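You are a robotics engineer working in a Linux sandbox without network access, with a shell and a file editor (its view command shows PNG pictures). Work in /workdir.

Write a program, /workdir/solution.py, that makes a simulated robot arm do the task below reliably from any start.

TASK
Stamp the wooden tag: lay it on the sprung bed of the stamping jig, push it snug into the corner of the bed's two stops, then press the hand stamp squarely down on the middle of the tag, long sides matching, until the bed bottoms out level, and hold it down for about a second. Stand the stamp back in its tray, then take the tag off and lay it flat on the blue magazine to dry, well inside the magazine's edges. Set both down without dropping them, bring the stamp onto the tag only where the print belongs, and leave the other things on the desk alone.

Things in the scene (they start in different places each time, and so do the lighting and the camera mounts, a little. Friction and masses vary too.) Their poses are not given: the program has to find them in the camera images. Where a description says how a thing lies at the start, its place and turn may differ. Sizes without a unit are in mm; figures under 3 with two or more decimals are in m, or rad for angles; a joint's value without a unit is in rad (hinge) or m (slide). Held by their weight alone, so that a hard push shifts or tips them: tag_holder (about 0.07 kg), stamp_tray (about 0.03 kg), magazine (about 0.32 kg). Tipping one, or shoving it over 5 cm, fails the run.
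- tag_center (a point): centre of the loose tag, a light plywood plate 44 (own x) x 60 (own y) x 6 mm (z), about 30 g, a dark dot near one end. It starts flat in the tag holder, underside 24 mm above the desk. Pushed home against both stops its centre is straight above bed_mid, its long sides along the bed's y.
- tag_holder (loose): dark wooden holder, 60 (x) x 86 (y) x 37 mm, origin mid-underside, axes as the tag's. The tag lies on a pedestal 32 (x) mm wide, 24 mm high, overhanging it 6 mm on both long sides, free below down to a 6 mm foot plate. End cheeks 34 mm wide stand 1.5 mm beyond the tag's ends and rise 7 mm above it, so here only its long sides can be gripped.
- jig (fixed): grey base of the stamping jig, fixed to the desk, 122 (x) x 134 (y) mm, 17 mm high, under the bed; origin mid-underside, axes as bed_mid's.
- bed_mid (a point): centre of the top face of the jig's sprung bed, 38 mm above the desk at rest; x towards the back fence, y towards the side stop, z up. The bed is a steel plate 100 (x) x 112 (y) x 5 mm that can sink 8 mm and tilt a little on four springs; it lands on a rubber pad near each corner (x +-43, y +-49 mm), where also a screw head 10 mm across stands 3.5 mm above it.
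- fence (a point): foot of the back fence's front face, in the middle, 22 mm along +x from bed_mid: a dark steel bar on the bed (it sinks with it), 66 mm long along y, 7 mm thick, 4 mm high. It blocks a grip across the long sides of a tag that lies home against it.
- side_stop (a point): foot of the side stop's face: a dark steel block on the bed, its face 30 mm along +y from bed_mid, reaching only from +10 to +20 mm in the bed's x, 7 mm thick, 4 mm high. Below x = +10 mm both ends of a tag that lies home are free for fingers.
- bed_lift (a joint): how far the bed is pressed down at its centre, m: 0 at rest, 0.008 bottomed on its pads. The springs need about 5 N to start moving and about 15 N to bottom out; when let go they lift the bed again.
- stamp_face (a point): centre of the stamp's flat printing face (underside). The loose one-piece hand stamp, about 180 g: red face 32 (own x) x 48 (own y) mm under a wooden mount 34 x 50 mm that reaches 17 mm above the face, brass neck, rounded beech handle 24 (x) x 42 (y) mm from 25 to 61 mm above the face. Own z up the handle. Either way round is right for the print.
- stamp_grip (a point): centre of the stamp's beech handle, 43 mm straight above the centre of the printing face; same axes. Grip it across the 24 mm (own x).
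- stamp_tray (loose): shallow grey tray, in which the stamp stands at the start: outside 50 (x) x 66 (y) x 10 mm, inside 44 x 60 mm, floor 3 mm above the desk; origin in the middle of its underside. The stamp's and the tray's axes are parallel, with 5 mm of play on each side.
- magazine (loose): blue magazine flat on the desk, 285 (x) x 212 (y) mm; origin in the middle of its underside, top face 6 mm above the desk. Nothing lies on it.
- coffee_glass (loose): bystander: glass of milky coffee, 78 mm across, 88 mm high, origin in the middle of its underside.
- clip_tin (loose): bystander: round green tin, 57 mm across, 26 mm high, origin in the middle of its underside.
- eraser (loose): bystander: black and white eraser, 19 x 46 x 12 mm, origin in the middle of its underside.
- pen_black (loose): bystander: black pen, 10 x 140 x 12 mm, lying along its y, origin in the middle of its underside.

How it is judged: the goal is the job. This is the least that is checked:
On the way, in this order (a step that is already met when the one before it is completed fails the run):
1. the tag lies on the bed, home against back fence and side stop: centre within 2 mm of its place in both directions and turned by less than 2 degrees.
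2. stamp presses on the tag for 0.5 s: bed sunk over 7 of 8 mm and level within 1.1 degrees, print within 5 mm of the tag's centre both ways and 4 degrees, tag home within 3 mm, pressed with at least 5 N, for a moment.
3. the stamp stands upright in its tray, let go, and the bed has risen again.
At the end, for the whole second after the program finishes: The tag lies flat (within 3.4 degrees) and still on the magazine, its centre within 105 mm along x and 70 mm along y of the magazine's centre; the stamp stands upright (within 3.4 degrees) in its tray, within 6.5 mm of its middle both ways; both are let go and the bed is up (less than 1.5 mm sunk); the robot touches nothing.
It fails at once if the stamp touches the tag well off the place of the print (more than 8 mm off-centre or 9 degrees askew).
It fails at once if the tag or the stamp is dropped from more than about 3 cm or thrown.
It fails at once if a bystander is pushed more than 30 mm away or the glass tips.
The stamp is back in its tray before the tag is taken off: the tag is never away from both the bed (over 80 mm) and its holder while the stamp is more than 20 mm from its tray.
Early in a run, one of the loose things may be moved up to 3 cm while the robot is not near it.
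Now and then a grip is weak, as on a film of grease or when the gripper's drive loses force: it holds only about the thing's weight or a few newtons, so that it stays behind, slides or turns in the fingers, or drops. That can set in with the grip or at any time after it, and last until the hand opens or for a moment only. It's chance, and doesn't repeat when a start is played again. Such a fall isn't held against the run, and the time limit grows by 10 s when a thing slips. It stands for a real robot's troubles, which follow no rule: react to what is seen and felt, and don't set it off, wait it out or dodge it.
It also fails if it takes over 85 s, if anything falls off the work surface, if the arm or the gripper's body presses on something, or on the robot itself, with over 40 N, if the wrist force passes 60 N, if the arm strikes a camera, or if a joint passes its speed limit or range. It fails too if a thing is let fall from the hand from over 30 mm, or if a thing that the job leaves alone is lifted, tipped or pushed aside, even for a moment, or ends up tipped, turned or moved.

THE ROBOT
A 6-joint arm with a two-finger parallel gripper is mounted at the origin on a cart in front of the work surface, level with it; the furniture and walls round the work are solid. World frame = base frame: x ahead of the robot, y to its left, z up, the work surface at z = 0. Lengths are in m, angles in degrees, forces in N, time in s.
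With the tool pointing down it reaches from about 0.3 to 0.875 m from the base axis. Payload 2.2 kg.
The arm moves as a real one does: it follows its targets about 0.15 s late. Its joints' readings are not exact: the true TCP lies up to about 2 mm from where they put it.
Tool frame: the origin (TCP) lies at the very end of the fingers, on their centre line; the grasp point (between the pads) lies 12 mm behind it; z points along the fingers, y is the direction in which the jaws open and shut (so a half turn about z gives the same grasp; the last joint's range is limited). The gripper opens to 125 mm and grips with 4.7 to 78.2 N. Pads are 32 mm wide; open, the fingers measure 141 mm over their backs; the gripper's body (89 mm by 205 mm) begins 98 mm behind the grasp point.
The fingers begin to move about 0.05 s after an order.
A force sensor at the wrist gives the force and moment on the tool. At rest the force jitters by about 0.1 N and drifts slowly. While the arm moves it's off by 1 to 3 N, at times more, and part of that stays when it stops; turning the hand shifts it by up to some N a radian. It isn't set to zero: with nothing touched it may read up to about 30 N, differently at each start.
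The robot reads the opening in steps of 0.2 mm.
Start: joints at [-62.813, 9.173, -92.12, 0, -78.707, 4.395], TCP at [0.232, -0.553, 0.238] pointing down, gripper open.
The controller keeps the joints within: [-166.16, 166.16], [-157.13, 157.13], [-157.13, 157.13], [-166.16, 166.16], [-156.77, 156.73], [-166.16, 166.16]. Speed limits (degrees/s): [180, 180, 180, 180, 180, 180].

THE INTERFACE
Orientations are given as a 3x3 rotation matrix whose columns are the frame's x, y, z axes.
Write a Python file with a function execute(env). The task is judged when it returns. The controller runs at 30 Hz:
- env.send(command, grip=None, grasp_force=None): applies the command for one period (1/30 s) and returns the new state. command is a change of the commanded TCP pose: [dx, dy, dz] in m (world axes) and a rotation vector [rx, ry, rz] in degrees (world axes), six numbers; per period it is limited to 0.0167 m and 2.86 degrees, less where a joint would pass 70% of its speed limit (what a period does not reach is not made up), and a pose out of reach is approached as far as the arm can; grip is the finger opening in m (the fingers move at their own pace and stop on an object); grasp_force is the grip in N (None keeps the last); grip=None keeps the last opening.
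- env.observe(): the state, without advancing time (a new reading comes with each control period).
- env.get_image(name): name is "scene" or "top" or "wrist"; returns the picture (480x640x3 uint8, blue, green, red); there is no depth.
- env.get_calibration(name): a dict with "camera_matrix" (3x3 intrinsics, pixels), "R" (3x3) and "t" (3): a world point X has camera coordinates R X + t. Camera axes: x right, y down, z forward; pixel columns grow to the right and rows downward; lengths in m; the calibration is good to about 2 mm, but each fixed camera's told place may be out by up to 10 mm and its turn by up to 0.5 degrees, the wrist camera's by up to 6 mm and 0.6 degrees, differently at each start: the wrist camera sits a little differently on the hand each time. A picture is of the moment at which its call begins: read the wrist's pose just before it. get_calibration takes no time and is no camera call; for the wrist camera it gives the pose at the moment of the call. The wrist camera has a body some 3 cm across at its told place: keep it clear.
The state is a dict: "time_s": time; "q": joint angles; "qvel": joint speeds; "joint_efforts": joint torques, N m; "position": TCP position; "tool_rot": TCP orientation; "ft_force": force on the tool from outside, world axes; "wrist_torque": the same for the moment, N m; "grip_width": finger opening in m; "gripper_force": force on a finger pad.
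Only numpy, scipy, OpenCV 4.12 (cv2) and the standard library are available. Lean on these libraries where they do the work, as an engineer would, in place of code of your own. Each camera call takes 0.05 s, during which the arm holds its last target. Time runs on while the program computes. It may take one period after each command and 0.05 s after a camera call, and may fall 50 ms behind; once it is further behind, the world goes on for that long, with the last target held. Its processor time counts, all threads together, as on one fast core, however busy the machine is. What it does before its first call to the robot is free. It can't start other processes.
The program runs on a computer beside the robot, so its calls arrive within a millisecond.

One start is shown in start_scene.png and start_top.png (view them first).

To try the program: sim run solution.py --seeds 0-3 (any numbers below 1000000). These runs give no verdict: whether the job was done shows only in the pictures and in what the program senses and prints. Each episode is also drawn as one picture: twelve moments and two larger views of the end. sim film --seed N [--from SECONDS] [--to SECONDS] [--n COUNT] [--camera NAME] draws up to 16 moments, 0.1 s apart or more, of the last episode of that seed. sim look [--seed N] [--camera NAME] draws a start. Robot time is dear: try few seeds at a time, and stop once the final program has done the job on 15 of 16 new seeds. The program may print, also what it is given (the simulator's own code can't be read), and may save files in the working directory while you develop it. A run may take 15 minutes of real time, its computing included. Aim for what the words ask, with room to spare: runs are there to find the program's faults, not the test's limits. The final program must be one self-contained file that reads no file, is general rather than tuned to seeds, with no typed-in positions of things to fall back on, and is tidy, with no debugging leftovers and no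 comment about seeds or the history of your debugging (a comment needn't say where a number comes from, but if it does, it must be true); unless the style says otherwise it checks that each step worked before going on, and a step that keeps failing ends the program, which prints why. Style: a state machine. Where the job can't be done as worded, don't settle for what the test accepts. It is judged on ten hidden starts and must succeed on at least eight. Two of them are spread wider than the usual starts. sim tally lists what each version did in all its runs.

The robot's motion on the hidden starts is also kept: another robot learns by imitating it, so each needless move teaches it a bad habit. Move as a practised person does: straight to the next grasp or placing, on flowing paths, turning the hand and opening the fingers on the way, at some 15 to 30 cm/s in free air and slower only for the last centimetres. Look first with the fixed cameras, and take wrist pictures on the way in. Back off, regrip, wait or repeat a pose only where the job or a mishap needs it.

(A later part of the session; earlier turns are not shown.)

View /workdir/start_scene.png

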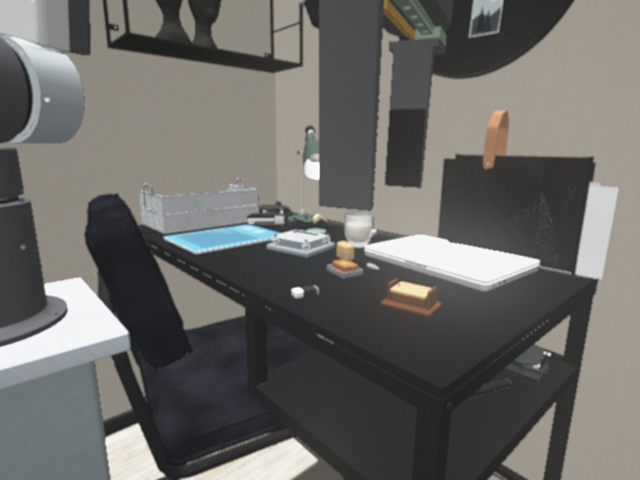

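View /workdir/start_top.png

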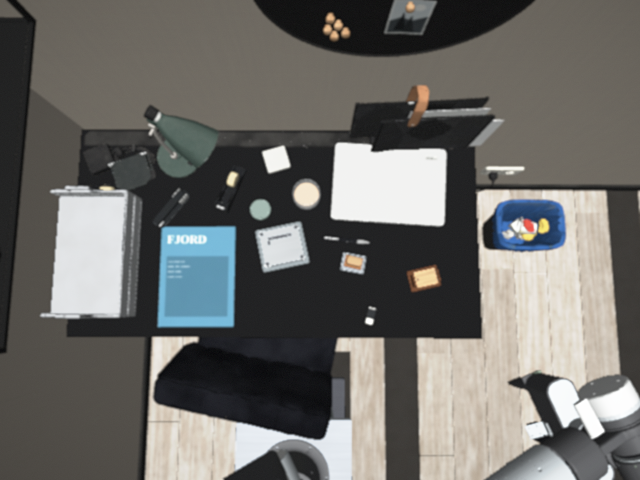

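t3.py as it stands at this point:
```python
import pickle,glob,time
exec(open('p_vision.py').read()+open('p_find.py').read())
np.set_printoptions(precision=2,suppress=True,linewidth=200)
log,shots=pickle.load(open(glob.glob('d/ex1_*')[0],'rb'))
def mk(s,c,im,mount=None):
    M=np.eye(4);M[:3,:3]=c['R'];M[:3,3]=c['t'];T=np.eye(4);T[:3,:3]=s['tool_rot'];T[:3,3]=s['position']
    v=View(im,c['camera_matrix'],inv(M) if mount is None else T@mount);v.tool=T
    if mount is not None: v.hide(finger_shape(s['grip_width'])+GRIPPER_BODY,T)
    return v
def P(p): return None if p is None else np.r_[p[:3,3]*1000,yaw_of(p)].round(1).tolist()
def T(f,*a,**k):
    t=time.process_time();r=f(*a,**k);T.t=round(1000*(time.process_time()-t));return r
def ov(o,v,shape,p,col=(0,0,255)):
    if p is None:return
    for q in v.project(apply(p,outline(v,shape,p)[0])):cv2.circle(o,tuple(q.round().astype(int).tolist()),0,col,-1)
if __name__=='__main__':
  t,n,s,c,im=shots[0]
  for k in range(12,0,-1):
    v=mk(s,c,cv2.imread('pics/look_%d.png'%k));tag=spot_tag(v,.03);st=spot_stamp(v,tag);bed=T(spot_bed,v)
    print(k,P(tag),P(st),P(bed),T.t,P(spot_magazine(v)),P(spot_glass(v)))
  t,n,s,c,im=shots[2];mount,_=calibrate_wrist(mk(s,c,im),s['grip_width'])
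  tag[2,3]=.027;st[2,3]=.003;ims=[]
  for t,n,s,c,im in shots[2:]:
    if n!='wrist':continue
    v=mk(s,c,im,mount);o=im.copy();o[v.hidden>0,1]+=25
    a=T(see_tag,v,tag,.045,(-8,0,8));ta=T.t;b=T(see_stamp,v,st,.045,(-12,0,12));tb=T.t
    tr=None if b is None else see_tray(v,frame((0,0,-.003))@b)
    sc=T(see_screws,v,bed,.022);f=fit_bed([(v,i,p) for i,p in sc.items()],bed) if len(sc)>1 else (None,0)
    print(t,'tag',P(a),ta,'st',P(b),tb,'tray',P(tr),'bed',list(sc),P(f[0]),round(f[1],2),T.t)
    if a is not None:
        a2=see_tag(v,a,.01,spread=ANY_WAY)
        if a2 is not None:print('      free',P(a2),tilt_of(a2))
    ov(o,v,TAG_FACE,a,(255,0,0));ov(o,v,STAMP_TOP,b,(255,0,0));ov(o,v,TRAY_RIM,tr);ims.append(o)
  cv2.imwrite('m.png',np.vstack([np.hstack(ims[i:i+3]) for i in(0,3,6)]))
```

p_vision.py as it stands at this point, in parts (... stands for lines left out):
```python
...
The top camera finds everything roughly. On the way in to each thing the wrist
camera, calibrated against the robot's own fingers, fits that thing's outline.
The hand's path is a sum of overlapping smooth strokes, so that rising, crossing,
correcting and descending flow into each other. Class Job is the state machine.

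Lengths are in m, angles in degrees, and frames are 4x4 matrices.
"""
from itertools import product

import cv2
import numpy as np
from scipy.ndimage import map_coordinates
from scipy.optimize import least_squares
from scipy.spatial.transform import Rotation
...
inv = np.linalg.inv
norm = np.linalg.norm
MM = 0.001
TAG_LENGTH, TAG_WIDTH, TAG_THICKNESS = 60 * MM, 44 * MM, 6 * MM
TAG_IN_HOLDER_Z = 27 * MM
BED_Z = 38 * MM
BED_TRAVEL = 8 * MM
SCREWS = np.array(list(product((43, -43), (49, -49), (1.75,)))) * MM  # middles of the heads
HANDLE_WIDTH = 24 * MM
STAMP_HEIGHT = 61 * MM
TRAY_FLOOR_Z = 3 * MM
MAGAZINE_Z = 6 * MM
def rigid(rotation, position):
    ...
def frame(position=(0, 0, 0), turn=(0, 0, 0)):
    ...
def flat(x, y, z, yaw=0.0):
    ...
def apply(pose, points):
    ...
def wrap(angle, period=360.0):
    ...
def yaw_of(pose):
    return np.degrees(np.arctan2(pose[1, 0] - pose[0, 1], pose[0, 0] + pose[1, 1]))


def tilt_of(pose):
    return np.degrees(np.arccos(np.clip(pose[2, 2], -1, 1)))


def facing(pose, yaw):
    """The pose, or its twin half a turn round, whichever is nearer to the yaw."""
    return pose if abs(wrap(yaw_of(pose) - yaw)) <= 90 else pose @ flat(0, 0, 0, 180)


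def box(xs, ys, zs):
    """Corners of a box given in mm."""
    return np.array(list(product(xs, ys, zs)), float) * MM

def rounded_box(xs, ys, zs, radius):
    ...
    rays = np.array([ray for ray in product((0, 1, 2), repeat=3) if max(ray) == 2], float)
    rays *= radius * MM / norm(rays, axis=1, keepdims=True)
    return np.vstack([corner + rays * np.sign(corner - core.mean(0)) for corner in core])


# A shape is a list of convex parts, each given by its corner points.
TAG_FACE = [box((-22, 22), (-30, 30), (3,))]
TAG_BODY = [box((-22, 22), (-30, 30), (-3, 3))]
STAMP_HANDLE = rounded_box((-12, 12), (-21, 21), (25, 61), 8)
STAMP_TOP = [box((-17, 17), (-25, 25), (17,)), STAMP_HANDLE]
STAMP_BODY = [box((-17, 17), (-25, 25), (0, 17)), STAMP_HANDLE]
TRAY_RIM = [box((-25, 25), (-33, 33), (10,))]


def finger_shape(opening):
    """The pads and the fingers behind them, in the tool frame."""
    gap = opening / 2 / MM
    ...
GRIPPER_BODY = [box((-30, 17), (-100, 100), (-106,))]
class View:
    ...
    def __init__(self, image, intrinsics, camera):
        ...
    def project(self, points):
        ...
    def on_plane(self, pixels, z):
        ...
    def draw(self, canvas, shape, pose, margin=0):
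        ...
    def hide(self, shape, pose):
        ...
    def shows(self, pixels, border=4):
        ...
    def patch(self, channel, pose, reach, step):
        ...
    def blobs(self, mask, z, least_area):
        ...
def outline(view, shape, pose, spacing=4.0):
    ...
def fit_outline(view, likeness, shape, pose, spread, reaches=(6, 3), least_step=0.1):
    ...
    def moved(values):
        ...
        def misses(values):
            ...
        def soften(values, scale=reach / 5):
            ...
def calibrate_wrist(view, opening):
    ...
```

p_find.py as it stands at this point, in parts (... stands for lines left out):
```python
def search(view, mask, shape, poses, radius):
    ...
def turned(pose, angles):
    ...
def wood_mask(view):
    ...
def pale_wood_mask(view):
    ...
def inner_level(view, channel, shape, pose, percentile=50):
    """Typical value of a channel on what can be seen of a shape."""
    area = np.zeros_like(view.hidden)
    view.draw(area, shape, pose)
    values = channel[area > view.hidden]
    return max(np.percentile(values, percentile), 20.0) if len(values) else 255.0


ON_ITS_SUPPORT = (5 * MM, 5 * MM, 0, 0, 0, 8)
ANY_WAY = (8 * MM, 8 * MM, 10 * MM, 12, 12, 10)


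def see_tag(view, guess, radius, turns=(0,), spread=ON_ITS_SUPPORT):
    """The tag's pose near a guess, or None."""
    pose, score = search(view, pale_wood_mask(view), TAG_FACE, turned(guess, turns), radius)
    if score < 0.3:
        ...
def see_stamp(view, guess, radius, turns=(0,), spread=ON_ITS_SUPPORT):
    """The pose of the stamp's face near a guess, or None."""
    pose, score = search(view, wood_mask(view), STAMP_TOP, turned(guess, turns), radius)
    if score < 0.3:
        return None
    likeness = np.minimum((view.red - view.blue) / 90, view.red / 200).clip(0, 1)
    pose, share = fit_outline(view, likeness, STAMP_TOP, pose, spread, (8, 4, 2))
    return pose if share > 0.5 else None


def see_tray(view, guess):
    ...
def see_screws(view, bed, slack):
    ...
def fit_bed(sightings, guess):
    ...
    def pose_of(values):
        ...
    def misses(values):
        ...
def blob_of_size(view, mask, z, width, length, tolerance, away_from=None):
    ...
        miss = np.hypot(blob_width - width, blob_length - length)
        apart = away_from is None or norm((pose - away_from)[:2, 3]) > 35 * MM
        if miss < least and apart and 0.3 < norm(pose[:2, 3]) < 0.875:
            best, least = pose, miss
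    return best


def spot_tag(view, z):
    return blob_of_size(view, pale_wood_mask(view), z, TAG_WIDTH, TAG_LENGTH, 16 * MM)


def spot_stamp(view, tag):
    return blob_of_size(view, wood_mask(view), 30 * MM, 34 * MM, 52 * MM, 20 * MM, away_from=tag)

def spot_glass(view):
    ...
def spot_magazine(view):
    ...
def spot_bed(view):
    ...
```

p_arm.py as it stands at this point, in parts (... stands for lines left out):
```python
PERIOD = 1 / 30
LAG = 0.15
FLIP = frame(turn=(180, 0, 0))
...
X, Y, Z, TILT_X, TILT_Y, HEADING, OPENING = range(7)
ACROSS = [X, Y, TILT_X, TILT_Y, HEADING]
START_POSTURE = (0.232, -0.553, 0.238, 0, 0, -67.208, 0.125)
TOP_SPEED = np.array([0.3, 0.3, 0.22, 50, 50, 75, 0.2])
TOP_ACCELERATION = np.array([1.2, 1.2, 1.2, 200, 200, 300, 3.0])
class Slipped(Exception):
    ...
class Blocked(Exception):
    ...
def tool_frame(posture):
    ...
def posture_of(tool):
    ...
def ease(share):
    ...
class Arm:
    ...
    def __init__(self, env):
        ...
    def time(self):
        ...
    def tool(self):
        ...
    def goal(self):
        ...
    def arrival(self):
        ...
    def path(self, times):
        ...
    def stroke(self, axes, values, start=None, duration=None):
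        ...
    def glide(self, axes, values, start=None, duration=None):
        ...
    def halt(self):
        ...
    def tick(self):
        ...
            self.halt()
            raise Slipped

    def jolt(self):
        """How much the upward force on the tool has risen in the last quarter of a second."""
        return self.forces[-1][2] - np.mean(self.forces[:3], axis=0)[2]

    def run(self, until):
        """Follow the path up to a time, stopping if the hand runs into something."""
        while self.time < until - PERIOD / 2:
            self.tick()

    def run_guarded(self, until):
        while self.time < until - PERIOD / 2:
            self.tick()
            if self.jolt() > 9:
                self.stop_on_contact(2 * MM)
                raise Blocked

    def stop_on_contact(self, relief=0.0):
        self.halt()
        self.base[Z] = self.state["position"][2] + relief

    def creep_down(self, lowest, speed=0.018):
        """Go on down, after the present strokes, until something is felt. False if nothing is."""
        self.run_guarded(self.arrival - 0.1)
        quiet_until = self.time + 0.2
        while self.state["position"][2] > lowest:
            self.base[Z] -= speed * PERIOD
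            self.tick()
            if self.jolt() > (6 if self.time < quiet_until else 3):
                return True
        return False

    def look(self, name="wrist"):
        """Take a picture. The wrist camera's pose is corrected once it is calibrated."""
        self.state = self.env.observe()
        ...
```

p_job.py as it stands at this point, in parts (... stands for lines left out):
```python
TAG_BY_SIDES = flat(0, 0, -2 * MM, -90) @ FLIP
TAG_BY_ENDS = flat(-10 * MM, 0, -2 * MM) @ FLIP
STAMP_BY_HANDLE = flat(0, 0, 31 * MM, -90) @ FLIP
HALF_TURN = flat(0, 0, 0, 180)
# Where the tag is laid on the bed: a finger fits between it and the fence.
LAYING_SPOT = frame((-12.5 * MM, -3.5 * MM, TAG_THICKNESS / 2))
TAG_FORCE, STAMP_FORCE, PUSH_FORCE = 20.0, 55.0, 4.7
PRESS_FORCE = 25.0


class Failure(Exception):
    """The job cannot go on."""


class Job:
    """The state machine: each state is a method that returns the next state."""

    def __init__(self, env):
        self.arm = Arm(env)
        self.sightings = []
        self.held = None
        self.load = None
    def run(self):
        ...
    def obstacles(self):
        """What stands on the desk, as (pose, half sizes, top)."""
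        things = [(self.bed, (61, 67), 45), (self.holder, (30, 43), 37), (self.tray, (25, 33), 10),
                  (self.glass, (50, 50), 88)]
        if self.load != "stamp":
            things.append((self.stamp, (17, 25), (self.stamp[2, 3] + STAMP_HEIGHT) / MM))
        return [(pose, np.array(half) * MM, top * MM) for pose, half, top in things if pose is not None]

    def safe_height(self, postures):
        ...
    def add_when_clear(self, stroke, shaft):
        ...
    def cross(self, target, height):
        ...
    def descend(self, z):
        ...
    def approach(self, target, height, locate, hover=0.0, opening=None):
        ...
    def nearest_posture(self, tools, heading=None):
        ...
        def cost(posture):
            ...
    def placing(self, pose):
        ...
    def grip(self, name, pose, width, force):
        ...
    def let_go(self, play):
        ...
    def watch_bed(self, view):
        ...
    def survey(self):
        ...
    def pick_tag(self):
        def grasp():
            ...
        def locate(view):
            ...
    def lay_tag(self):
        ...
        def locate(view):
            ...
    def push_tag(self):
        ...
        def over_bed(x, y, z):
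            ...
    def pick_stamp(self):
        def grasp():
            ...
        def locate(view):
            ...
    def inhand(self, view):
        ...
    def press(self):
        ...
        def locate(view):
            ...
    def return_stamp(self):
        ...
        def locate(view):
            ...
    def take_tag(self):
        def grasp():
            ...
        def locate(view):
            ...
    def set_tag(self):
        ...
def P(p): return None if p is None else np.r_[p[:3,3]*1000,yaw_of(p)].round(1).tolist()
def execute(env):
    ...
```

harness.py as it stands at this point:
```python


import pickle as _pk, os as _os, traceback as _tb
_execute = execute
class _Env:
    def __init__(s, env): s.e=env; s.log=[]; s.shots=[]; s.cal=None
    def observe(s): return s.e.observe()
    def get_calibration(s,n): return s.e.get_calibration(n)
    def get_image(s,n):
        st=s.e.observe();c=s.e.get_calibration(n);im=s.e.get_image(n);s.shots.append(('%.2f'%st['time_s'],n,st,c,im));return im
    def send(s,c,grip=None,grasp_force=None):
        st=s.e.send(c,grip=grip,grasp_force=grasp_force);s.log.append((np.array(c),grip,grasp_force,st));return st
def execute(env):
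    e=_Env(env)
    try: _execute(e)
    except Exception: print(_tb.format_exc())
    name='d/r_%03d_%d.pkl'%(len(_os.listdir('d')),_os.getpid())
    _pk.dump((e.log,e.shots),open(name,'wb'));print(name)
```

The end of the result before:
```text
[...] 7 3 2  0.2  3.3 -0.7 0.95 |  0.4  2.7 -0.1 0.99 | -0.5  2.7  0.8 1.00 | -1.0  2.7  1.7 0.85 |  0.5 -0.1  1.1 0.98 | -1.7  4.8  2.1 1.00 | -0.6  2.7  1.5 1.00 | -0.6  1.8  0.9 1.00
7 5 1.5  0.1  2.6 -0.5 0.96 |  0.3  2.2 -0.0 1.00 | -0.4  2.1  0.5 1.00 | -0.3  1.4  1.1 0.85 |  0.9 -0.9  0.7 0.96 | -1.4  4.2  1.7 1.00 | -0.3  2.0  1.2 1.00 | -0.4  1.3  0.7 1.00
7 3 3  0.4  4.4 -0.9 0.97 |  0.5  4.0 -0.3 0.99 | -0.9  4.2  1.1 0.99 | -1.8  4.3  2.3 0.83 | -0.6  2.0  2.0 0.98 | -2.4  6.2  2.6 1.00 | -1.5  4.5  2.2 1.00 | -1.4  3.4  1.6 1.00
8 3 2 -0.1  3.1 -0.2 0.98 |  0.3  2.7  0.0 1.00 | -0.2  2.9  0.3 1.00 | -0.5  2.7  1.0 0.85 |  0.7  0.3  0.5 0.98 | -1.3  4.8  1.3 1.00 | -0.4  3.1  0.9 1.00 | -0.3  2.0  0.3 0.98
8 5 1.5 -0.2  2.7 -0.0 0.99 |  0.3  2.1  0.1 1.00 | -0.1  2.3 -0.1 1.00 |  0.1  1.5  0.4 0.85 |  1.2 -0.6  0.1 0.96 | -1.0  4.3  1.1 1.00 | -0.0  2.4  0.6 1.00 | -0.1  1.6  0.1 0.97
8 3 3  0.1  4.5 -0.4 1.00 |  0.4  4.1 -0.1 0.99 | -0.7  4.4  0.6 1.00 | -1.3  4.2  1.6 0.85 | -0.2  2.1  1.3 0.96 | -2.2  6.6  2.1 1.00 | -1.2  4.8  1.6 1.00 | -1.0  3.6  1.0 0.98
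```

```bash
cd /workdir; python3 - <<'E'
s=open('p_vision.py').read()
a=s.index('TAG_BODY =');b=s.index('TRAY_RIM')
s=s[:a]+'''STAMP_BODY = [np.vstack([box((-16, 16), (-24, 24), (0,)), rounded_box((-17.1, 17.1), (-25.1, 25.1), (5, 17), 1.5)]),
              rounded_box((-12, 12), (-21, 21), (25, 61), 8)]
'''+s[b:]
s=s.replace('''def facing(pose, yaw):
    """The pose, or its twin half a turn round, whichever is nearer to the yaw."""
    return pose if abs(wrap(yaw_of(pose) - yaw)) <= 90 else pose @ flat(0, 0, 0, 180)
''','''def twins(pose):
    """The pose and the same half a turn round."""
    return [pose, pose @ flat(0, 0, 0, 180)]


def offset_in(base, pose):
    """x, y and yaw of a pose in a base frame, counting half a turn as none."""
    local = inv(base) @ pose
    return local[0, 3], local[1, 3], wrap(yaw_of(local), 180)


def distance_to(pose, half_sizes, points):
    """How far points are, seen from above, from a rectangle."""
    local = (points[:, :2] - pose[:2, 3]) @ flat(0, 0, 0, yaw_of(pose))[:2, :2]
    return norm(np.clip(np.abs(local) - half_sizes, 0, None), axis=1)
''')
open('p_vision.py','w').write(s)
s=open('p_find.py').read()
s=s.replace('STAMP_TOP','STAMP_BODY').replace("(view.red - view.blue) / 90, view.red / 200","(view.red - view.blue) / 70, view.red / 130")
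s=s.replace("ANY_WAY = (8","IN_THE_PADS = (2 * MM, 8 * MM, 8 * MM, 10, 0, 2)\nANY_WAY = (8")
s=s.replace("ON_ITS_SUPPORT = (5","# How far a thing may be from a guess, along and about its own axes.\nON_ITS_SUPPORT = (5")
s=s.replace('''def spot_tag(view, z):
    return blob_of_size(view, pale_wood_mask(view), z,''','''def spot_tag(view):
    return blob_of_size(view, pale_wood_mask(view), 30 * MM,''')
open('p_find.py','w').write(s)
s=open('p_arm.py').read()
a=s.index('    def run(self');b=s.index('    def look(')
s=s[:a]+'''    def run(self, until):
        """Follow the path up to a time, stopping if the hand comes down on something."""
        while self.time < until - PERIOD / 2:
            self.tick()
            if self.jolt() > 9 and self.path(self.time - LAG)[Z] > self.goal[Z]:
                self.hold_height()
                raise Blocked

    def hold_height(self):
        self.halt()
        self.base[Z] = self.state["position"][2]
        self.forces = self.forces[-1:]

    def touch_down(self, expected, slowest):
        """Go on down after the present strokes, ever slower, until something is felt. False if nothing is."""
        self.run(self.arrival - 0.1)
        settled = self.time + 0.25
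        while (height := self.state["position"][2] - expected) > -8 * MM:
            self.base[Z] -= np.clip(3 * height, slowest, 0.018) * PERIOD
            self.tick()
            if self.jolt() > (6 if self.time < settled else 3):
                return True
        return False

'''+s[b:]
open('p_arm.py','w').write(s)
E
cat > p_job.py <<'E'


# ----------------------------------------------------------------------- job

# Grips: the tool's frame in the frame of the thing, and the thing's width there.
# The tag is gripped down to its underside.
TAG_GRIPS = [(flat(0, 0, -3 * MM, -90) @ FLIP, TAG_WIDTH)] + [
    (flat(x * MM, 0, -3 * MM) @ FLIP, TAG_LENGTH) for x in (0, -10, 10)]
STAMP_GRIP = flat(0, 0, 30 * MM, -90) @ FLIP
TAG_FORCE, STAMP_FORCE = 25.0, 60.0
PRESS_FORCE = 27.0

# Places in the bed's frame. At the laying spot a finger fits between tag and fence.
HOME = frame((0, 0, TAG_THICKNESS / 2))
LAYING_SPOT = frame((-13.5 * MM, -3.5 * MM, 0)) @ HOME

# Blocks that fingers must keep clear of, in mm: x, y, half sizes, top above the desk.
JIG_BLOCKS = [(0, 0, 61, 67, 17), (0, 0, 50, 56, 38), (25.5, 0, 3.5, 33, 42), (15, 33.5, 5, 3.5, 42)] + [
    (x, y, 5, 5, 41.5) for x, y, _ in SCREWS / MM]
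HOLDER_BLOCKS = [(0, 0, 30, 43, 6), (0, 0, 16, 31, 24), (0, 35, 17, 4, 37), (0, -35, 17, 4, 37)]

MOST_VISITS = 6


class Failure(Exception):
    """The job cannot go on."""


class Job:
    """The state machine: each state is a method that returns the next state."""

    def __init__(self, env):
        self.arm = Arm(env)
        self.bed = self.holder = self.tray = self.magazine = self.glass = None
        self.tag = self.stamp = None
        self.resting = {"tag": True, "stamp": True}  # flat on a support of known height
        self.sightings = []  # of the bed's screws
        self.load = None  # name of the thing in the hand
        self.held = None  # its pose in the tool frame
        self.failed_grips = Counter()
        self.tag_is_home = False
        self.printed = False

    def run(self):
        visits = Counter()
        state = self.survey
        while state:
            name = state.__name__
            visits[name] += 1
            if visits[name] > MOST_VISITS:
                raise Failure(f"the step {name} keeps failing")
            self.note(name)
            try:
                state = state()
            except Slipped:
                state = self.after_slip()
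            except Blocked:
                state = self.after_block(state)

    def note(self, text):
        print(f"{self.arm.time:5.1f} s  {text}")

    def after_slip(self):
        lost, self.load = self.load, None
        self.note(f"the {lost} has slipped out of the fingers")
        pose = self.arm.tool @ self.held
        if lost == "tag":
            self.tag = pose
            return self.find_tag
        self.stamp = pose
        if norm((pose - self.bed)[:2, 3]) < 0.1:
            self.tag_is_home = False
        return self.find_stamp

    def after_block(self, state):
        self.note("the hand came down on something")
        self.arm.glide([Z], self.arm.goal[Z] + 15 * MM)
        if self.load:
            return state
        return self.find_stamp if state == self.pick_stamp else self.find_tag

    # -- paths

    def blocks(self):
        """What stands on the desk, as (pose, half sizes, top)."""
        things = [(self.bed, JIG_BLOCKS), (self.holder, HOLDER_BLOCKS), (self.tray, [(0, 0, 25, 33, 10)]),
                  (self.glass, [(0, 0, 45, 45, 88)])]
        if self.load != "stamp":
            things.append((self.stamp, [(0, 0, 17, 25, (self.stamp[2, 3] + STAMP_HEIGHT) / MM)]))
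        return [(pose @ frame((x * MM, y * MM, 0)), np.array(half) * MM, top * MM)
                for pose, blocks in things if pose is not None for x, y, *half, top in blocks]

    def ground(self, points, margin, blocks):
        """Height of the highest block within a margin of each point."""
        return np.max([top * (distance_to(pose, half, points) <= margin) for pose, half, top in blocks], axis=0)

    def safe_height(self, postures):
        """The lowest TCP height at which hand and load clear the blocks and the small things on the desk."""
        hang = self.held[2, 3] if self.load else 0
        return np.maximum(self.ground(postures, 55 * MM, self.blocks()), 26 * MM) + max(hang, 0) + 11 * MM

    def add_when_clear(self, stroke, shaft):
        """Add a stroke as early as the path stays either above things or in the shaft over a posture."""
        arm = self.arm
        _, duration, change = stroke
        starts = np.arange(arm.time, arm.arrival + PERIOD, PERIOD)
        elapsed = np.arange(0, duration + PERIOD, PERIOD)
        paths = (arm.path(starts[:, None] + elapsed) + ease(elapsed / duration)[:, None] * change).reshape(-1, 7)
        aside = norm(paths[:, :2] - shaft[:2], axis=1) + np.abs(paths[:, HEADING] - shaft[HEADING]) * 0.5 * MM
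        clear = (aside < 0.5 * MM + 0.1 * (paths[:, Z] - shaft[Z])) | (paths[:, Z] >= self.safe_height(paths))
        fits = clear.reshape(len(starts), -1).all(1)
        start = starts[fits.argmax() if fits.any() else -1]
        arm.strokes.append((start, duration, change))
        return start, start + duration

    def cross(self, target, height):
        """Set out for a place over the target, at least as high as given. Returns start and end times."""
        arm = self.arm
        here = arm.path(arm.time)
        cruise = max(height, self.safe_height(np.linspace(here[:2], target[:2], 30)).max() + 12 * MM)
        across = arm.stroke(ACROSS, target[ACROSS])
        arm.glide([Z], cruise, duration=across[1] if cruise < here[Z] else None)
        return self.add_when_clear(across, here)

    def descend(self, z):
        shaft = self.arm.goal
        shaft[Z] = z
        return self.add_when_clear(self.arm.stroke([Z], z), shaft)

    def approach(self, target, locate, height=0.0, hover=0.0, opening=None):
        """Head for a posture that wrist pictures correct on the way in; the last strokes are left running.

        locate(view) gives the corrected posture or None. Returns the posture, or None if it never gave one.
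        """
        arm = self.arm
        start, end = self.cross(target, height)
        if opening is not None:
            arm.glide([OPENING], opening, start=start + 0.25 * (end - start), duration=0.35 * (end - start))
        while arm.time < end - 0.45 or (arm.time < end and norm(arm.tool[:2, 3] - target[:2]) > 0.07):
            arm.tick()
        while (target := locate(arm.look())) is None:
            if arm.time > end + LAG:
                return None
            arm.run(arm.time + 0.15)
        arm.glide(ACROSS, target[ACROSS], duration=end - arm.time)
        start, end = self.descend(target[Z] + hover)
        arm.run(start + 0.4 * (end - start))
        better = locate(arm.look())
        if better is None:
            return target
        if norm(better[:3] - target[:3]) > 4 * MM:
            arm.halt()
        arm.glide(ACROSS, better[ACROSS], duration=0.2)
        self.descend(better[Z] + hover)
        return better

    def nearest_posture(self, tools, heading=None):
        """Of equivalent tool frames, the posture nearest to a heading that the last joint can take."""
        heading = self.arm.goal[HEADING] if heading is None else heading

        def cost(posture):
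            wound = abs(posture[HEADING] - np.degrees(np.arctan2(posture[Y], posture[X])))
            return abs(posture[HEADING] - heading) + 1000 * (wound > 155)
        return min(map(posture_of, tools), key=cost)

    def grasping(self, tool, heading):
        """The posture for a grip, either way round, with the hand kept fairly upright."""
        posture = self.nearest_posture(twins(tool), heading)
        posture[[TILT_X, TILT_Y]] *= 20 / max(20, norm(posture[[TILT_X, TILT_Y]]))
        return posture

    def placing(self, pose):
        """The posture that puts the load at a pose, either way round."""
        return self.nearest_posture([twin @ inv(self.held) for twin in twins(pose)])

    @property
    def work_heading(self):
        """The heading at which the fingers close along the bed's x."""
        return wrap(yaw_of(self.bed), 180) - 90

    # -- hand

    def grip(self, name, pose, width, force):
        """Close on a thing as the hand arrives. True if the fingers hold it firmly at its width."""
        arm = self.arm
        try:
            arm.run(arm.arrival)
        except Blocked:
            if arm.tool[2, 3] > pose[2, 3] + (2 if name == "tag" else 36) * MM:
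                raise
        arm.grasp_force = force
        arm.run(arm.glide([OPENING], width - 10 * MM, duration=0.3) + 0.12)
        if abs(arm.state["grip_width"] - width) > 2.5 * MM or arm.state["gripper_force"] < force / 2:
            self.note(f"no firm grip on the {name}")
            self.let_go(12 * MM)
            return False
        held = inv(arm.tool) @ pose
        held[1, 3] = 0  # the fingers have centred and squared it
        self.held = turned(held, [-wrap(yaw_of(held @ FLIP), 90)])[0]
        self.load, arm.held_width = name, arm.state["grip_width"]
        return True

    def let_go(self, play):
        arm = self.arm
        arm.halt()
        arm.held_width = self.load = None
        arm.base[OPENING] = arm.state["grip_width"]
        arm.run(arm.glide([OPENING], arm.base[OPENING] + play) + 0.07)

    def set_down(self, target, play):
        """Lower the load until it is felt to stand, and let go. Returns where it should be."""
        if not self.arm.touch_down(target[Z], slowest=0.007):
            self.note(f"no support was felt under the {self.load}")
        self.arm.hold_height()
        pose = self.arm.tool @ self.held
        self.let_go(play)
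        return pose

    # -- looking

    def watch_bed(self, view):
        """Refine the bed's pose with the screws in a view. False if they are not seen."""
        screws = see_screws(view, self.bed, 3 * MM if self.sightings else 26 * MM)
        fresh = [(view, index, pixel) for index, pixel in screws.items()]
        if len(fresh) < 2 or fit_bed(fresh, self.bed)[1] > 1.5:
            return False
        self.sightings = self.sightings[-4:] + fresh
        self.bed = fit_bed(self.sightings, self.bed)[0]
        return True

    def watch_load(self, view):
        """See whether the load has slid or turned in the fingers; if so, note how it now lies."""
        expected = view.tool @ self.held
        if self.load == "tag":
            seen, turn_limit = see_tag(view, expected, 15 * MM, spread=ANY_WAY), 6
        else:
            seen, turn_limit = see_stamp(view, expected, 15 * MM, spread=IN_THE_PADS), 3
        if seen is None:
            return False
        change = inv(expected) @ seen
        if norm(change[:2, 3]) < 3 * MM and abs(change[2, 3]) < 6 * MM and tilt_of(change) < turn_limit:
            return False
        self.note(f"the {self.load} has shifted in the fingers")
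        self.held = self.held @ change
        return True

    def watch_tag_on_bed(self, view, guess):
        """Look for the tag lying flat on the bed near a guess. False if it is not there."""
        self.watch_bed(view)
        level = flat(*guess[:2, 3], self.bed[2, 3] + TAG_THICKNESS / 2, yaw_of(guess))
        tag = see_tag(view, level, 15 * MM)
        if tag is not None:
            self.tag, self.resting["tag"] = tag, True
        return tag is not None

    def settle(self, name, pose, origin_height):
        """A pose seen in free space, laid flat on the support under it if it fits there."""
        supports = [0.0, MAGAZINE_Z * (distance_to(self.magazine, (0.106, 0.142), pose[None, :3, 3])[0] == 0)]
        for base, half, z in ((self.bed, (0.05, 0.056), self.bed[2, 3]), (self.holder, (0.016, 0.01), 24 * MM),
                              (self.tray, (0.007, 0.007), TRAY_FLOOR_Z)):
            if distance_to(base, half, pose[None, :3, 3])[0] == 0:
                supports.append(z)
        if name == "stamp" and norm((pose - self.tag)[:2, 3]) < 25 * MM:
            supports.append(max(supports) + TAG_THICKNESS)
        z = max(supports) + origin_height
        self.resting[name] = tilt_of(pose) < 4 and abs(pose[2, 3] - z) < 6 * MM
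        if not self.resting[name]:
            return pose
        return flat(*pose[:2, 3], z, yaw_of(pose))

    def hunt(self, near, recognise):
        """Look down on a place, then round it, until recognise(view) gives a pose."""
        arm = self.arm
        for dx, dy, height in ((0, 0, 0.12), (0, 0.05, 0.22), (0, -0.09, 0.22)):
            target = np.r_[near[0, 3] + dx, near[1, 3] + dy, height, 0, 0, arm.goal[HEADING]]
            start, _ = self.cross(target, height)
            arm.glide([OPENING], 0.1, start=max(start, arm.time + 0.3))
            arm.run(arm.arrival + LAG)
            pose = recognise(arm.look())
            if pose is not None:
                return pose
        return None

    # -- states

    def survey(self):
        arm = self.arm
        view = arm.look("top")
        self.bed, self.magazine, self.glass = spot_bed(view), spot_magazine(view), spot_glass(view)
        tag = spot_tag(view)
        stamp = spot_stamp(view, tag)
        mount, share = calibrate_wrist(arm.look(), arm.state["grip_width"])
        found = {"jig": self.bed, "magazine": self.magazine, "tag": tag, "stamp": stamp,
                 "fingers": mount if share > 0.25 else None}
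        missing = [name for name, pose in found.items() if pose is None]
        if missing:
            self.note("not seen: " + ", ".join(missing))
            arm.run(arm.time + 0.3)
            return self.survey
        arm.mount = mount
        self.tag = self.holder = flat(*tag[:2, 3], TAG_IN_HOLDER_Z, yaw_of(tag))
        self.stamp = flat(*stamp[:2, 3], TRAY_FLOOR_Z, yaw_of(stamp))
        self.tray = flat(*stamp[:2, 3], 0, yaw_of(stamp))
        return self.pick_tag

    def choose_tag_grip(self):
        """Index of the grip with room for both fingers that has failed least and is most level."""
        blocks = self.blocks()

        def cost(index):
            grip, width = TAG_GRIPS[index]
            tool = self.tag @ grip
            gap = width / 2 / MM
            fingers = apply(tool, box(np.linspace(-17, 17, 8), np.outer((1, -1), gap + np.arange(2, 19, 4)).ravel(), (0,)))
            clash = np.clip(self.ground(fingers, 0, blocks) - fingers[:, 2] - 1.5 * MM, 0, None).max()
            return 2 * clash / MM + 3 * self.failed_grips[index] + 5 * abs(tool[2, 1]) + 0.1 * index
        return min(range(len(TAG_GRIPS)), key=cost)

    def pick_tag(self):
        choice = self.choose_tag_grip()
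        grip, width = TAG_GRIPS[choice]
        in_holder = self.tag is self.holder
        heading = self.work_heading + (0 if width == TAG_WIDTH else 90)

        def locate(view):
            if self.sightings:
                self.watch_bed(view)
            spread = ON_ITS_SUPPORT if self.resting["tag"] else ANY_WAY
            tag = see_tag(view, self.tag, 50 * MM, (-12, -4, 4, 12), spread)
            if tag is None:
                return None
            self.tag = tag
            if in_holder:
                self.holder = tag
            return self.grasping(tag @ grip, heading)

        self.failed_grips[choice] += 1
        seen = self.approach(self.grasping(self.tag @ grip, heading), locate,
                             height=self.tag[2, 3] + 55 * MM, opening=width + 18 * MM)
        if seen is None or not self.grip("tag", self.tag, width, TAG_FORCE):
            return self.find_tag
        self.failed_grips.clear()
        return self.set_tag_to_dry if self.printed else self.lay_tag

    def lay_tag(self):
        def locate(view):
            self.watch_load(view)
            return self.placing(self.bed @ LAYING_SPOT) if self.watch_bed(view) else None

        target = self.approach(self.placing(self.bed @ LAYING_SPOT), locate, height=0.08, hover=3 * MM)
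        if target is None:
            self.note("the bed's screws were not seen")
            self.arm.run(self.arm.glide([Z], 0.13) + LAG)
            self.watch_bed(self.arm.look())
            return self.lay_tag
        guess = self.set_down(target, play=3 * MM)
        self.arm.run(self.arm.glide([Z], max(self.bed[2, 3], self.arm.goal[Z]) + 10 * MM) - 0.1)
        if self.watch_tag_on_bed(self.arm.look(), guess) and self.can_be_pushed():
            return self.push_tag
        self.tag = guess
        return self.find_tag

    def can_be_pushed(self):
        """Whether one slanting stroke takes the tag past the side stop's near corner and home."""
        x, y, yaw = offset_in(self.bed, self.tag)
        room = -1.2 * MM if x < -10 * MM else 1 * MM
        return self.resting["tag"] and -18 * MM < x < 1.5 * MM and -9 * MM < y < room and abs(yaw) < 6

    def is_home(self):
        x, y, yaw = offset_in(self.bed, self.tag)
        return self.resting["tag"] and max(abs(x), abs(y)) < 1.2 * MM and abs(yaw) < 1.2

    def push_tag(self):
        """Hop the far finger over the fence; the near pad then sweeps the tag into the corner."""
        arm = self.arm
        opening = 76 * MM

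        def pad_at(x, y):
            """The posture at which the near pad would touch a tag centred at x, y."""
            tool = self.bed @ flat(x + (opening - TAG_WIDTH) / 2, y, 1 * MM, -90) @ FLIP
            return self.nearest_posture(twins(tool))

        x, y, yaw = offset_in(self.bed, self.tag)
        behind = pad_at(x - 3 * MM - abs(yaw) * 0.3 * MM, y)
        if norm(behind[:2] - arm.goal[:2]) > 25 * MM or abs(behind[HEADING] - arm.goal[HEADING]) > 5:
            self.cross(behind, 0.0)
            arm.glide([OPENING], opening, start=arm.time + 0.3)
            _, end = self.descend(behind[Z])
        else:
            arm.glide([OPENING], opening, duration=0.35)
            end = arm.glide([Z], behind[Z], start=arm.glide(ACROSS, behind[ACROSS], duration=0.35) - 0.1)
        arm.run(end)
        arm.glide(ACROSS, pad_at(2 * MM, 1 * MM)[ACROSS], duration=0.65)
        arm.run(arm.glide(ACROSS, pad_at(2 * MM, 4 * MM)[ACROSS], start=arm.time + 0.4, duration=0.45) + LAG)
        arm.glide(ACROSS, pad_at(-1 * MM, 2 * MM)[ACROSS], duration=0.2)
        arm.glide([OPENING], opening + 8 * MM)
        arm.run(arm.glide([Z], self.bed[2, 3] + 40 * MM, start=arm.time + 0.12) - 0.25)
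        if not self.watch_tag_on_bed(arm.look(), self.bed @ HOME):
            return self.find_tag
        return self.after_seeing_tag()

    def after_seeing_tag(self):
        """The next state for a tag that lies where it was just seen."""
        if self.printed:
            x, y, _ = offset_in(self.magazine, self.tag)
            drying = self.resting["tag"] and abs(x) < 50 * MM and abs(y) < 80 * MM
            return self.finish if drying else self.pick_tag
        self.tag_is_home = self.is_home()
        if self.tag_is_home:
            return self.pick_stamp
        return self.push_tag if self.can_be_pushed() else self.pick_tag

    def pick_stamp(self):
        in_tray = self.resting["stamp"] and norm((self.stamp - self.tray)[:2, 3]) < 10 * MM

        def locate(view):
            spread = ON_ITS_SUPPORT if self.resting["stamp"] else ANY_WAY
            stamp = see_stamp(view, self.stamp, 50 * MM, (-15, -5, 5, 15), spread)
            if stamp is None:
                return None
            self.stamp = stamp
            if in_tray:
                under = flat(*stamp[:2, 3], 0, yaw_of(stamp))
                tray = see_tray(view, under)
                self.tray = under if tray is None else tray
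            return self.grasping(stamp @ STAMP_GRIP, self.work_heading)

        seen = self.approach(self.grasping(self.stamp @ STAMP_GRIP, self.work_heading), locate,
                             height=self.stamp[2, 3] + 90 * MM, opening=HANDLE_WIDTH + 26 * MM)
        if seen is None or not self.grip("stamp", self.stamp, HANDLE_WIDTH, STAMP_FORCE):
            return self.find_stamp
        return self.press if self.tag_is_home and not self.printed else self.return_stamp

    def press(self):
        arm = self.arm
        on_tag = self.tag @ HOME
        shifted = False

        def locate(view):
            nonlocal shifted
            shifted |= self.watch_load(view)
            return None if shifted else self.placing(on_tag)

        target = self.approach(self.placing(on_tag), locate, hover=3 * MM)
        if shifted:
            arm.halt()
            return self.return_stamp
        arm.touch_down(target[Z], slowest=0.016)
        unloaded = arm.forces[0][2]
        held_for, deadline = 0.0, arm.time + 6
        while held_for < 1.05 and arm.time < deadline and arm.tool[2, 3] > target[Z] - 26 * MM:
            force = arm.state["ft_force"][2] - unloaded
            arm.base[Z] -= np.clip((PRESS_FORCE - force) * 0.0008, -0.01, 0.016) * PERIOD
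            arm.tick()
            bottomed = force > PRESS_FORCE - 7 and arm.tool[2, 3] < target[Z] - BED_TRAVEL + 2.5 * MM
            held_for = held_for + PERIOD if bottomed else 0.0
        self.printed = held_for >= 1.05
        slid = target[Z] - BED_TRAVEL - arm.tool[2, 3]
        if slid > 2 * MM:
            self.note("the stamp has slid up in the fingers")
            self.held = frame((0, 0, -slid)) @ self.held
        if not self.printed:
            self.note("the bed was not felt to bottom out")
            self.tag_is_home = False
        arm.run(arm.glide([Z], arm.tool[2, 3] + BED_TRAVEL + 4 * MM, duration=0.45) - 0.2)
        return self.return_stamp

    def return_stamp(self):
        arm = self.arm

        def locate(view):
            self.watch_load(view)
            view.hide(STAMP_BODY, view.tool @ self.held)
            tray = see_tray(view, self.tray)
            self.tray = self.tray if tray is None else tray
            return self.placing(self.tray @ frame((0, 0, TRAY_FLOOR_Z)))

        target = self.approach(self.placing(self.tray @ frame((0, 0, TRAY_FLOOR_Z))), locate, hover=3 * MM)
        self.stamp = self.set_down(target, play=24 * MM)
        raised = arm.glide([Z], 0.09)
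        magazine = spot_magazine(arm.look("top"))
        self.magazine = self.magazine if magazine is None else magazine
        arm.run(raised - 0.15)
        view = arm.look()
        stamp = see_stamp(view, flat(*self.stamp[:2, 3], TRAY_FLOOR_Z, yaw_of(self.stamp)), 10 * MM)
        tray = see_tray(view, self.tray)
        self.tray = self.tray if tray is None else tray
        if stamp is None:
            return self.find_stamp
        self.stamp, self.resting["stamp"] = stamp, True
        return self.after_seeing_stamp() if self.stands_in_tray() else self.find_stamp

    def stands_in_tray(self):
        corners = apply(inv(self.tray) @ self.stamp, box((-16, 16), (-24, 24), (0,)))
        return self.resting["stamp"] and (np.abs(corners[:, :2]) < (22 * MM, 30 * MM)).all()

    def after_seeing_stamp(self):
        """The next state for a stamp that stands where it was just seen."""
        if not self.stands_in_tray():
            return self.pick_stamp
        if self.printed:
            return self.pick_tag
        return self.pick_stamp if self.tag_is_home else self.find_tag

    def set_tag_to_dry(self):
        """Lay the tag near the magazine's middle, a little towards the jig."""
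        arm = self.arm
        side = np.sign(offset_in(self.magazine, self.bed)[0])
        spot = flat(*apply(self.magazine, (side * 20 * MM, 0, TAG_THICKNESS / 2)), yaw_of(self.tag))

        def locate(view):
            self.watch_load(view)
            return self.placing(spot)

        self.set_down(self.approach(self.placing(spot), locate, hover=3 * MM), play=14 * MM)
        arm.run(arm.glide([Z], 0.07) - 0.1)
        tag = see_tag(arm.look(), spot, 20 * MM)
        self.tag, self.resting["tag"] = spot if tag is None else tag, True
        return self.find_tag if tag is None else self.after_seeing_tag()

    def find_tag(self):
        def recognise(view):
            self.watch_bed(view)
            view.hide(STAMP_BODY, self.stamp)
            mask = pale_wood_mask(view) & (view.hidden == 0)
            blobs = [pose for pose, _, length, _ in view.blobs(mask, 20 * MM, 600) if length < 0.09]
            for blob in sorted(blobs, key=lambda pose: norm((pose - self.tag)[:2, 3]))[:3]:
                guesses = [turned(flat(*view.on_plane(view.project(blob[:3, 3]), z)[0]), yaw_of(blob) + np.arange(0, 180, 15))
                           for z in (5 * MM, 24 * MM, 42 * MM)]
                guess, _ = search(view, mask, TAG_FACE, sum(guesses, []), 20 * MM)
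                for _ in range(2):
                    guess = guess if guess is None else see_tag(view, guess, 5 * MM, spread=ANY_WAY)
                if guess is not None:
                    return guess
            return None

        tag = self.hunt(self.tag, recognise)
        if tag is None:
            raise Failure("the tag cannot be found")
        self.tag = self.settle("tag", tag, TAG_THICKNESS / 2)
        return self.after_seeing_tag()

    def find_stamp(self):
        def recognise(view):
            mask = wood_mask(view)
            guesses = [turned(flat(*self.stamp[:2, 3], z), np.arange(0, 180, 15)) for z in (0, 22 * MM, 44 * MM)]
            guess, _ = search(view, mask, STAMP_BODY, sum(guesses, []), 80 * MM)
            for _ in range(2):
                guess = guess if guess is None else see_stamp(view, guess, 5 * MM, spread=ANY_WAY)
            return guess

        stamp = self.hunt(self.stamp, recognise)
        if stamp is None:
            raise Failure("the stamp cannot be found standing")
        self.stamp = self.settle("stamp", stamp, 0)
        return self.after_seeing_stamp()

    def finish(self):
        self.arm.run(self.arm.arrival + LAG)


def execute(env):
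    try:
        Job(env).run()
    except Failure as reason:
        print(f"Stopped: {reason}")
E
sed -i 's/^from itertools import product/from collections import Counter\nfrom itertools import product/' p_vision.py
cat > harness.py <<'E'


import pickle as _pk, os as _os, traceback as _tb
_execute = execute
def P(p): return None if p is None else np.r_[p[:3,3]*1000,yaw_of(p),tilt_of(p)].round(1).tolist()
def _wrapm(cls,name,after):
    f=getattr(cls,name)
    def g(self,*a,**k):
        r=f(self,*a,**k);after(self,r,*a);return r
    g.__name__=name;setattr(cls,name,g)
_wrapm(Job,'grip',lambda j,r,n,p,w,f:print('      grip',r,'err',((j.arm.tool[:3,3]-j.arm.goal[:3])*1000).round(1),'held',P(None if not r else j.held@FLIP),'w %.1f'%(j.arm.state['grip_width']*1e3)))
_wrapm(Job,'watch_tag_on_bed',lambda j,r,*a:print('      onbed',r,P(inv(j.bed)@j.tag),'bed',P(j.bed)))
_wrapm(Arm,'touch_down',lambda a,r,e,*k:print('      touch',r,'%.1f'%((a.tool[2,3]-e)*1e3),'%.1fN'%a.jolt()))
_wrapm(Job,'stands_in_tray',lambda j,r:print('      tray',r,P(inv(j.tray)@j.stamp)))
_wrapm(Job,'settle',lambda j,r,n,p,h:print('      settle',P(p),P(r),j.resting))
_wrapm(Job,'finish',lambda j,r:print('      mag',P(inv(j.magazine)@j.tag)))
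class _Env:
    def __init__(s, env): s.e=env; s.log=[]; s.shots=[]; s.job=None
    def observe(s): return s.e.observe()
    def get_calibration(s,n): return s.e.get_calibration(n)
    def get_image(s,n):
        st=s.e.observe();c=s.e.get_calibration(n);im=s.e.get_image(n);s.shots.append(('%.2f'%st['time_s'],n,st,c,im));return im
    def send(s,c,grip=None,grasp_force=None):
        grip,grasp_force=_fault(s,grip,grasp_force)
        st=s.e.send(c,grip=grip,grasp_force=grasp_force);s.log.append((np.array(c),grip,grasp_force,st));return st
def _fault(s,g,f): return g,f
_wrapm(Job,'__init__',lambda j,r,e:setattr(e,'job',j))
def execute(env):
    e=_Env(env)
    try: _execute(e)
    except Exception: print(_tb.format_exc())
    name='d/r_%03d_%d.pkl'%(len(_os.listdir('d')),_os.getpid())
    _pk.dump((e.log,e.shots),open(name,'wb'));print(name)
E
cat > mk.sh <<'E'
cat p_vision.py p_find.py p_arm.py p_job.py > solution.py; cat solution.py harness.py > dev.py
E
sh mk.sh; python3 -m pyflakes solution.py 2>&1|head; sim run dev.py --seeds 2-5
```

```text
seed 2: ran (22.97 s, 0.11 s of it while the program computed)
  peaks (forces smoothed over 0.04 s; joint_speed as a share of its limit): {'wrist_N': 25.85, 'joint_speed': 0.33}
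  printed:
      0.0 s  survey
      0.1 s  pick_tag
          grip True err [ 0.5 -0.6  1.3] held [-0.6, 0.0, -1.7, -90.0, 0.0] w 43.7
      2.3 s  lay_tag
          touch True -0.7 3.2N
          onbed True [-12.5, -4.4, 3.0, -0.5, 0.0] bed [505.2, -86.2, 38.4, -10.5, 0.0]
      5.5 s  push_tag
          onbed True [-0.0, -0.4, 3.0, -0.2, 0.0] bed [505.1, -86.3, 38.2, -10.5, 0.0]
      7.3 s  pick_stamp
          grip True err [ 0.7 -0.5  1.3] held [-0.2, 0.0, 31.3, -90.0, 0.0] w 23.8
      9.1 s  press
          touch True -0.4 4.9N
     13.0 s  return_stamp
          touch True 0.0 8.6N
          tray True [1.7, 0.2, 3.0, -0.3, 0.0]
          tray True [1.7, 0.2, 3.0, -0.3, 0.0]
     15.6 s  pick_tag
          grip True err [ 1.6 -0.5  2. ] held [8.4, 0.0, -1.0, 0.0, 0.1] w 59.7
     18.2 s  set_tag_to_dry
          touch True 0.8 3.4N
     21.5 s  finish
          mag [19.9, 1.6, 3.0, 72.2, 0.0]
    d/r_004_1580.pkl
seed 3: ran (35.53 s, 0.19 s of it while the program computed)
  peaks (forces smoothed over 0.04 s; joint_speed as a share of its limit): {'wrist_N': 41.48, 'joint_speed': 0.42}
  printed:
      0.0 s  survey
      0.1 s  pick_tag
          grip True err [ 0.2 -0.3  0.8] held [-0.3, 0.0, -2.2, -90.0, 0.0] w 43.7
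      2.2 s  lay_tag
          touch True -0.1 3.6N
          onbed True [-12.7, -4.6, 3.0, -0.3, 0.0] bed [494.5, -53.8, 38.3, 5.9, 0.0]
      5.7 s  push_tag
          onbed True [-0.1, -0.4, 3.0, -0.4, 0.0] bed [494.4, -53.6, 38.2, 5.9, 0.0]
      7.5 s  pick_stamp
          grip True err [ 0.8 -0.2  1.4] held [-0.4, 0.0, 31.4, -90.0, 0.0] w 23.8
      9.3 s  press
          touch True -0.8 5.2N
     13.2 s  return_stamp
     14.1 s  the stamp has shifted in the fingers
          touch True 3.4 8.5N
          tray True [1.4, -2.3, 3.0, 0.8, 0.0]
          tray True [1.4, -2.3, 3.0, 0.8, 0.0]
     15.5 s  pick_tag
          grip True err [ 1.8 -0.4  2.1] held [8.3, 0.0, -0.9, 0.0, 0.1] w 59.7
     17.8 s  set_tag_to_dry
          touch True 24.8 27.2N
     20.3 s  find_tag
          settle [572.1, 262.2, 30.1, 5.1, 8.5] [572.1, 262.2, 30.1, 5.1, 8.5] {'tag': np.False_, 'stamp': True}
     21.0 s  pick_tag
          grip True err [1.9 0.1 2.2] held [-1.6, 0.0, -0.6, 0.0, 0.2] w 59.7
     22.1 s  set_tag_to_dry
          touch True 22.6 25.0N
     23.2 s  find_tag
          settle [574.7, 265.8, 29.6, 4.5, 6.8] [574.7, 265.8, 29.6, 4.5, 6.8] {'tag': np.False_, 'stamp': True}
     23.9 s  pick_tag
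          grip True err [ 0.6 -2.8  2.7] held [-0.0, 0.0, -0.4, -0.0, 0.4] w 59.7
     24.9 s  set_tag_to_dry
          touch True 22.4 23.8N
     26.1 s  find_tag
          settle [579.3, 265.8, 29.0, 4.7, 8.6] [579.3, 265.8, 29.0, 4.7, 8.6] {'tag': np.False_, 'stamp': True}
     26.8 s  pick_tag
          grip True err [ 1.5 -1.4  2.3] held [-1.1, 0.0, -0.6, -0.0, 0.1] w 59.7
     27.8 s  set_tag_to_dry
          touch True 23.1 28.1N
     29.0 s  find_tag
          settle [577.6, 265.8, 29.9, 4.4, 7.3] [577.6, 265.8, 29.9, 4.4, 7.3] {'tag': np.False_, 'stamp': True}
     29.7 s  pick_tag
          grip True err [1.  0.7 2.4] held [0.5, 0.0, -0.4, -90.0, 0.1] w 43.7
     32.1 s  set_tag_to_dry
          touch True 23.0 26.3N
     33.3 s  find_tag
          settle [576.8, 263.3, 29.8, 3.5, 7.4] [576.8, 263.3, 29.8, 3.5, 7.4] {'tag': np.False_, 'stamp': True}
    Stopped: the step pick_tag keeps failing
    d/r_006_1579.pkl
seed 4: ran (43.53 s, 0.17 s of it while the program computed)
  peaks (forces smoothed over 0.04 s; joint_speed as a share of its limit): {'wrist_N': 10.08, 'joint_speed': 0.35}
  printed:
      0.0 s  survey
      0.1 s  pick_tag
          grip True err [ 0.7 -0.7  1.5] held [-0.6, 0.0, -1.5, -90.0, 0.1] w 43.7
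      2.2 s  lay_tag
          touch True -0.2 4.6N
          onbed True [-12.1, -4.6, 3.0, 0.0, 0.0] bed [536.9, -29.7, 38.1, 15.7, 0.0]
      5.2 s  push_tag
          onbed True [0.1, -0.3, 3.0, -0.2, 0.0] bed [536.8, -29.5, 38.1, 15.7, 0.0]
      7.0 s  pick_stamp
          grip True err [ 0.9 -0.9  2. ] held [-1.1, 0.0, 32.0, -90.0, 0.1] w 23.8
      9.1 s  press
     10.5 s  the stamp has shifted in the fingers
     10.9 s  the stamp has shifted in the fingers
     10.9 s  return_stamp
     12.1 s  the stamp has shifted in the fingers
          touch True 2.2 6.2N
          tray True [1.9, -0.1, 3.0, -1.0, 0.0]
          tray True [1.9, -0.1, 3.0, -1.0, 0.0]
     13.5 s  pick_stamp
          grip True err [ 0.6 -0.3  0.9] held [-0.4, 0.0, 30.9, -90.0, 0.0] w 23.8
     14.5 s  press
     15.9 s  the stamp has shifted in the fingers
     16.1 s  the stamp has shifted in the fingers
     16.3 s  the stamp has shifted in the fingers
     16.5 s  return_stamp
     17.6 s  the stamp has shifted in the fingers
          touch True 1.8 5.0N
          tray True [1.1, 0.9, 3.0, 0.2, 0.0]
          tray True [1.1, 0.9, 3.0, 0.2, 0.0]
     19.1 s  pick_stamp
          grip True err [ 0.7 -0.2  0.9] held [-0.4, 0.0, 30.9, -90.0, 0.0] w 23.8
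     20.1 s  press
     21.5 s  the stamp has shifted in the fingers
     21.9 s  the stamp has shifted in the fingers
     21.9 s  return_stamp
     23.0 s  the stamp has shifted in the fingers
          touch True 2.9 6.9N
          tray True [1.2, -0.0, 3.0, 0.2, 0.0]
          tray True [1.2, -0.0, 3.0, 0.2, 0.0]
     24.4 s  pick_stamp
          grip True err [ 0.7 -0.2  0.9] held [-0.4, 0.0, 30.9, -90.0, 0.0] w 23.8
     25.5 s  press
     26.9 s  the stamp has shifted in the fingers
     27.1 s  the stamp has shifted in the fingers
     27.3 s  the stamp has shifted in the fingers
     27.5 s  return_stamp
     28.6 s  the stamp has shifted in the fingers
     28.9 s  the stamp has shifted in the fingers
          touch True -1.2 4.3N
          tray True [1.0, -0.9, 3.0, 0.4, 0.0]
          tray True [1.0, -0.9, 3.0, 0.4, 0.0]
     30.6 s  pick_stamp
          grip True err [ 0.6 -0.3  0.8] held [-0.4, 0.0, 30.8, -90.0, 0.0] w 23.8
     31.6 s  press
     33.0 s  the stamp has shifted in the fingers
     33.2 s  the stamp has shifted in the fingers
     33.4 s  the stamp has shifted in the fingers
     33.4 s  return_stamp
     34.5 s  the stamp has shifted in the fingers
          touch True 3.0 9.9N
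          tray True [-0.2, -0.7, 3.0, 3.7, 0.0]
          tray True [-0.2, -0.7, 3.0, 3.7, 0.0]
     36.0 s  pick_stamp
          grip True err [ 0.8 -0.2  0.9] held [-0.5, 0.0, 30.9, -90.0, 0.0] w 23.8
     37.0 s  press
     38.4 s  the stamp has shifted in the fingers
     38.6 s  the stamp has shifted in the fingers
     38.8 s  the stamp has shifted in the fingers
     39.0 s  the stamp has shifted in the fingers
     39.0 s  return_stamp
     40.1 s  the stamp has shifted in the fingers
     40.5 s  the stamp has shifted in the fingers
          touch True 1.2 3.1N
          tray True [0.1, -2.1, 3.0, 0.6, 0.0]
          tray True [0.1, -2.1, 3.0, 0.6, 0.0]
    Stopped: the step pick_stamp keeps failing
    d/r_005_1582.pkl
seed 5: ran (23.77 s, 0.11 s of it while the program computed)
  peaks (forces smoothed over 0.04 s; joint_speed as a share of its limit): {'wrist_N': 26.11, 'joint_speed': 0.31}
  printed:
      0.0 s  survey
      0.1 s  pick_tag
          grip True err [ 1.  -1.   1.9] held [-1.1, 0.0, -1.1, -90.0, 0.1] w 43.7
      2.6 s  lay_tag
          touch True -0.5 3.6N
          onbed True [-12.0, -3.9, 3.0, -0.3, 0.0] bed [530.2, 93.8, 38.0, -7.8, 0.0]
      6.4 s  push_tag
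          onbed True [-0.1, 0.0, 3.0, -0.5, 0.0] bed [530.1, 94.0, 38.1, -7.8, 0.0]
      8.2 s  pick_stamp
          grip True err [1.1 0.3 1.6] held [-0.1, 0.0, 31.6, -90.0, 0.1] w 23.8
     10.3 s  press
          touch True -0.6 4.7N
     14.6 s  return_stamp
          touch True 0.1 3.6N
          tray True [1.1, -1.1, 3.0, -0.3, 0.0]
          tray True [1.1, -1.1, 3.0, -0.3, 0.0]
     17.5 s  pick_tag
          grip True err [ 1.3 -0.1  1.4] held [8.7, 0.0, -1.6, -0.0, 0.1] w 59.7
     19.7 s  set_tag_to_dry
          touch True 0.5 3.0N
     22.3 s  finish
          mag [-20.8, -1.4, 3.0, -96.8, 0.0]
    d/r_003_1585.pkl
seed 2 drawn, picture: /workdir/pics/film_7_2.png
seed 3 drawn, picture: /workdir/pics/film_7_3.png
seed 4 drawn, picture: /workdir/pics/film_7_4.png
seed 5 drawn, picture: /workdir/pics/film_7_5.png
4 run
```

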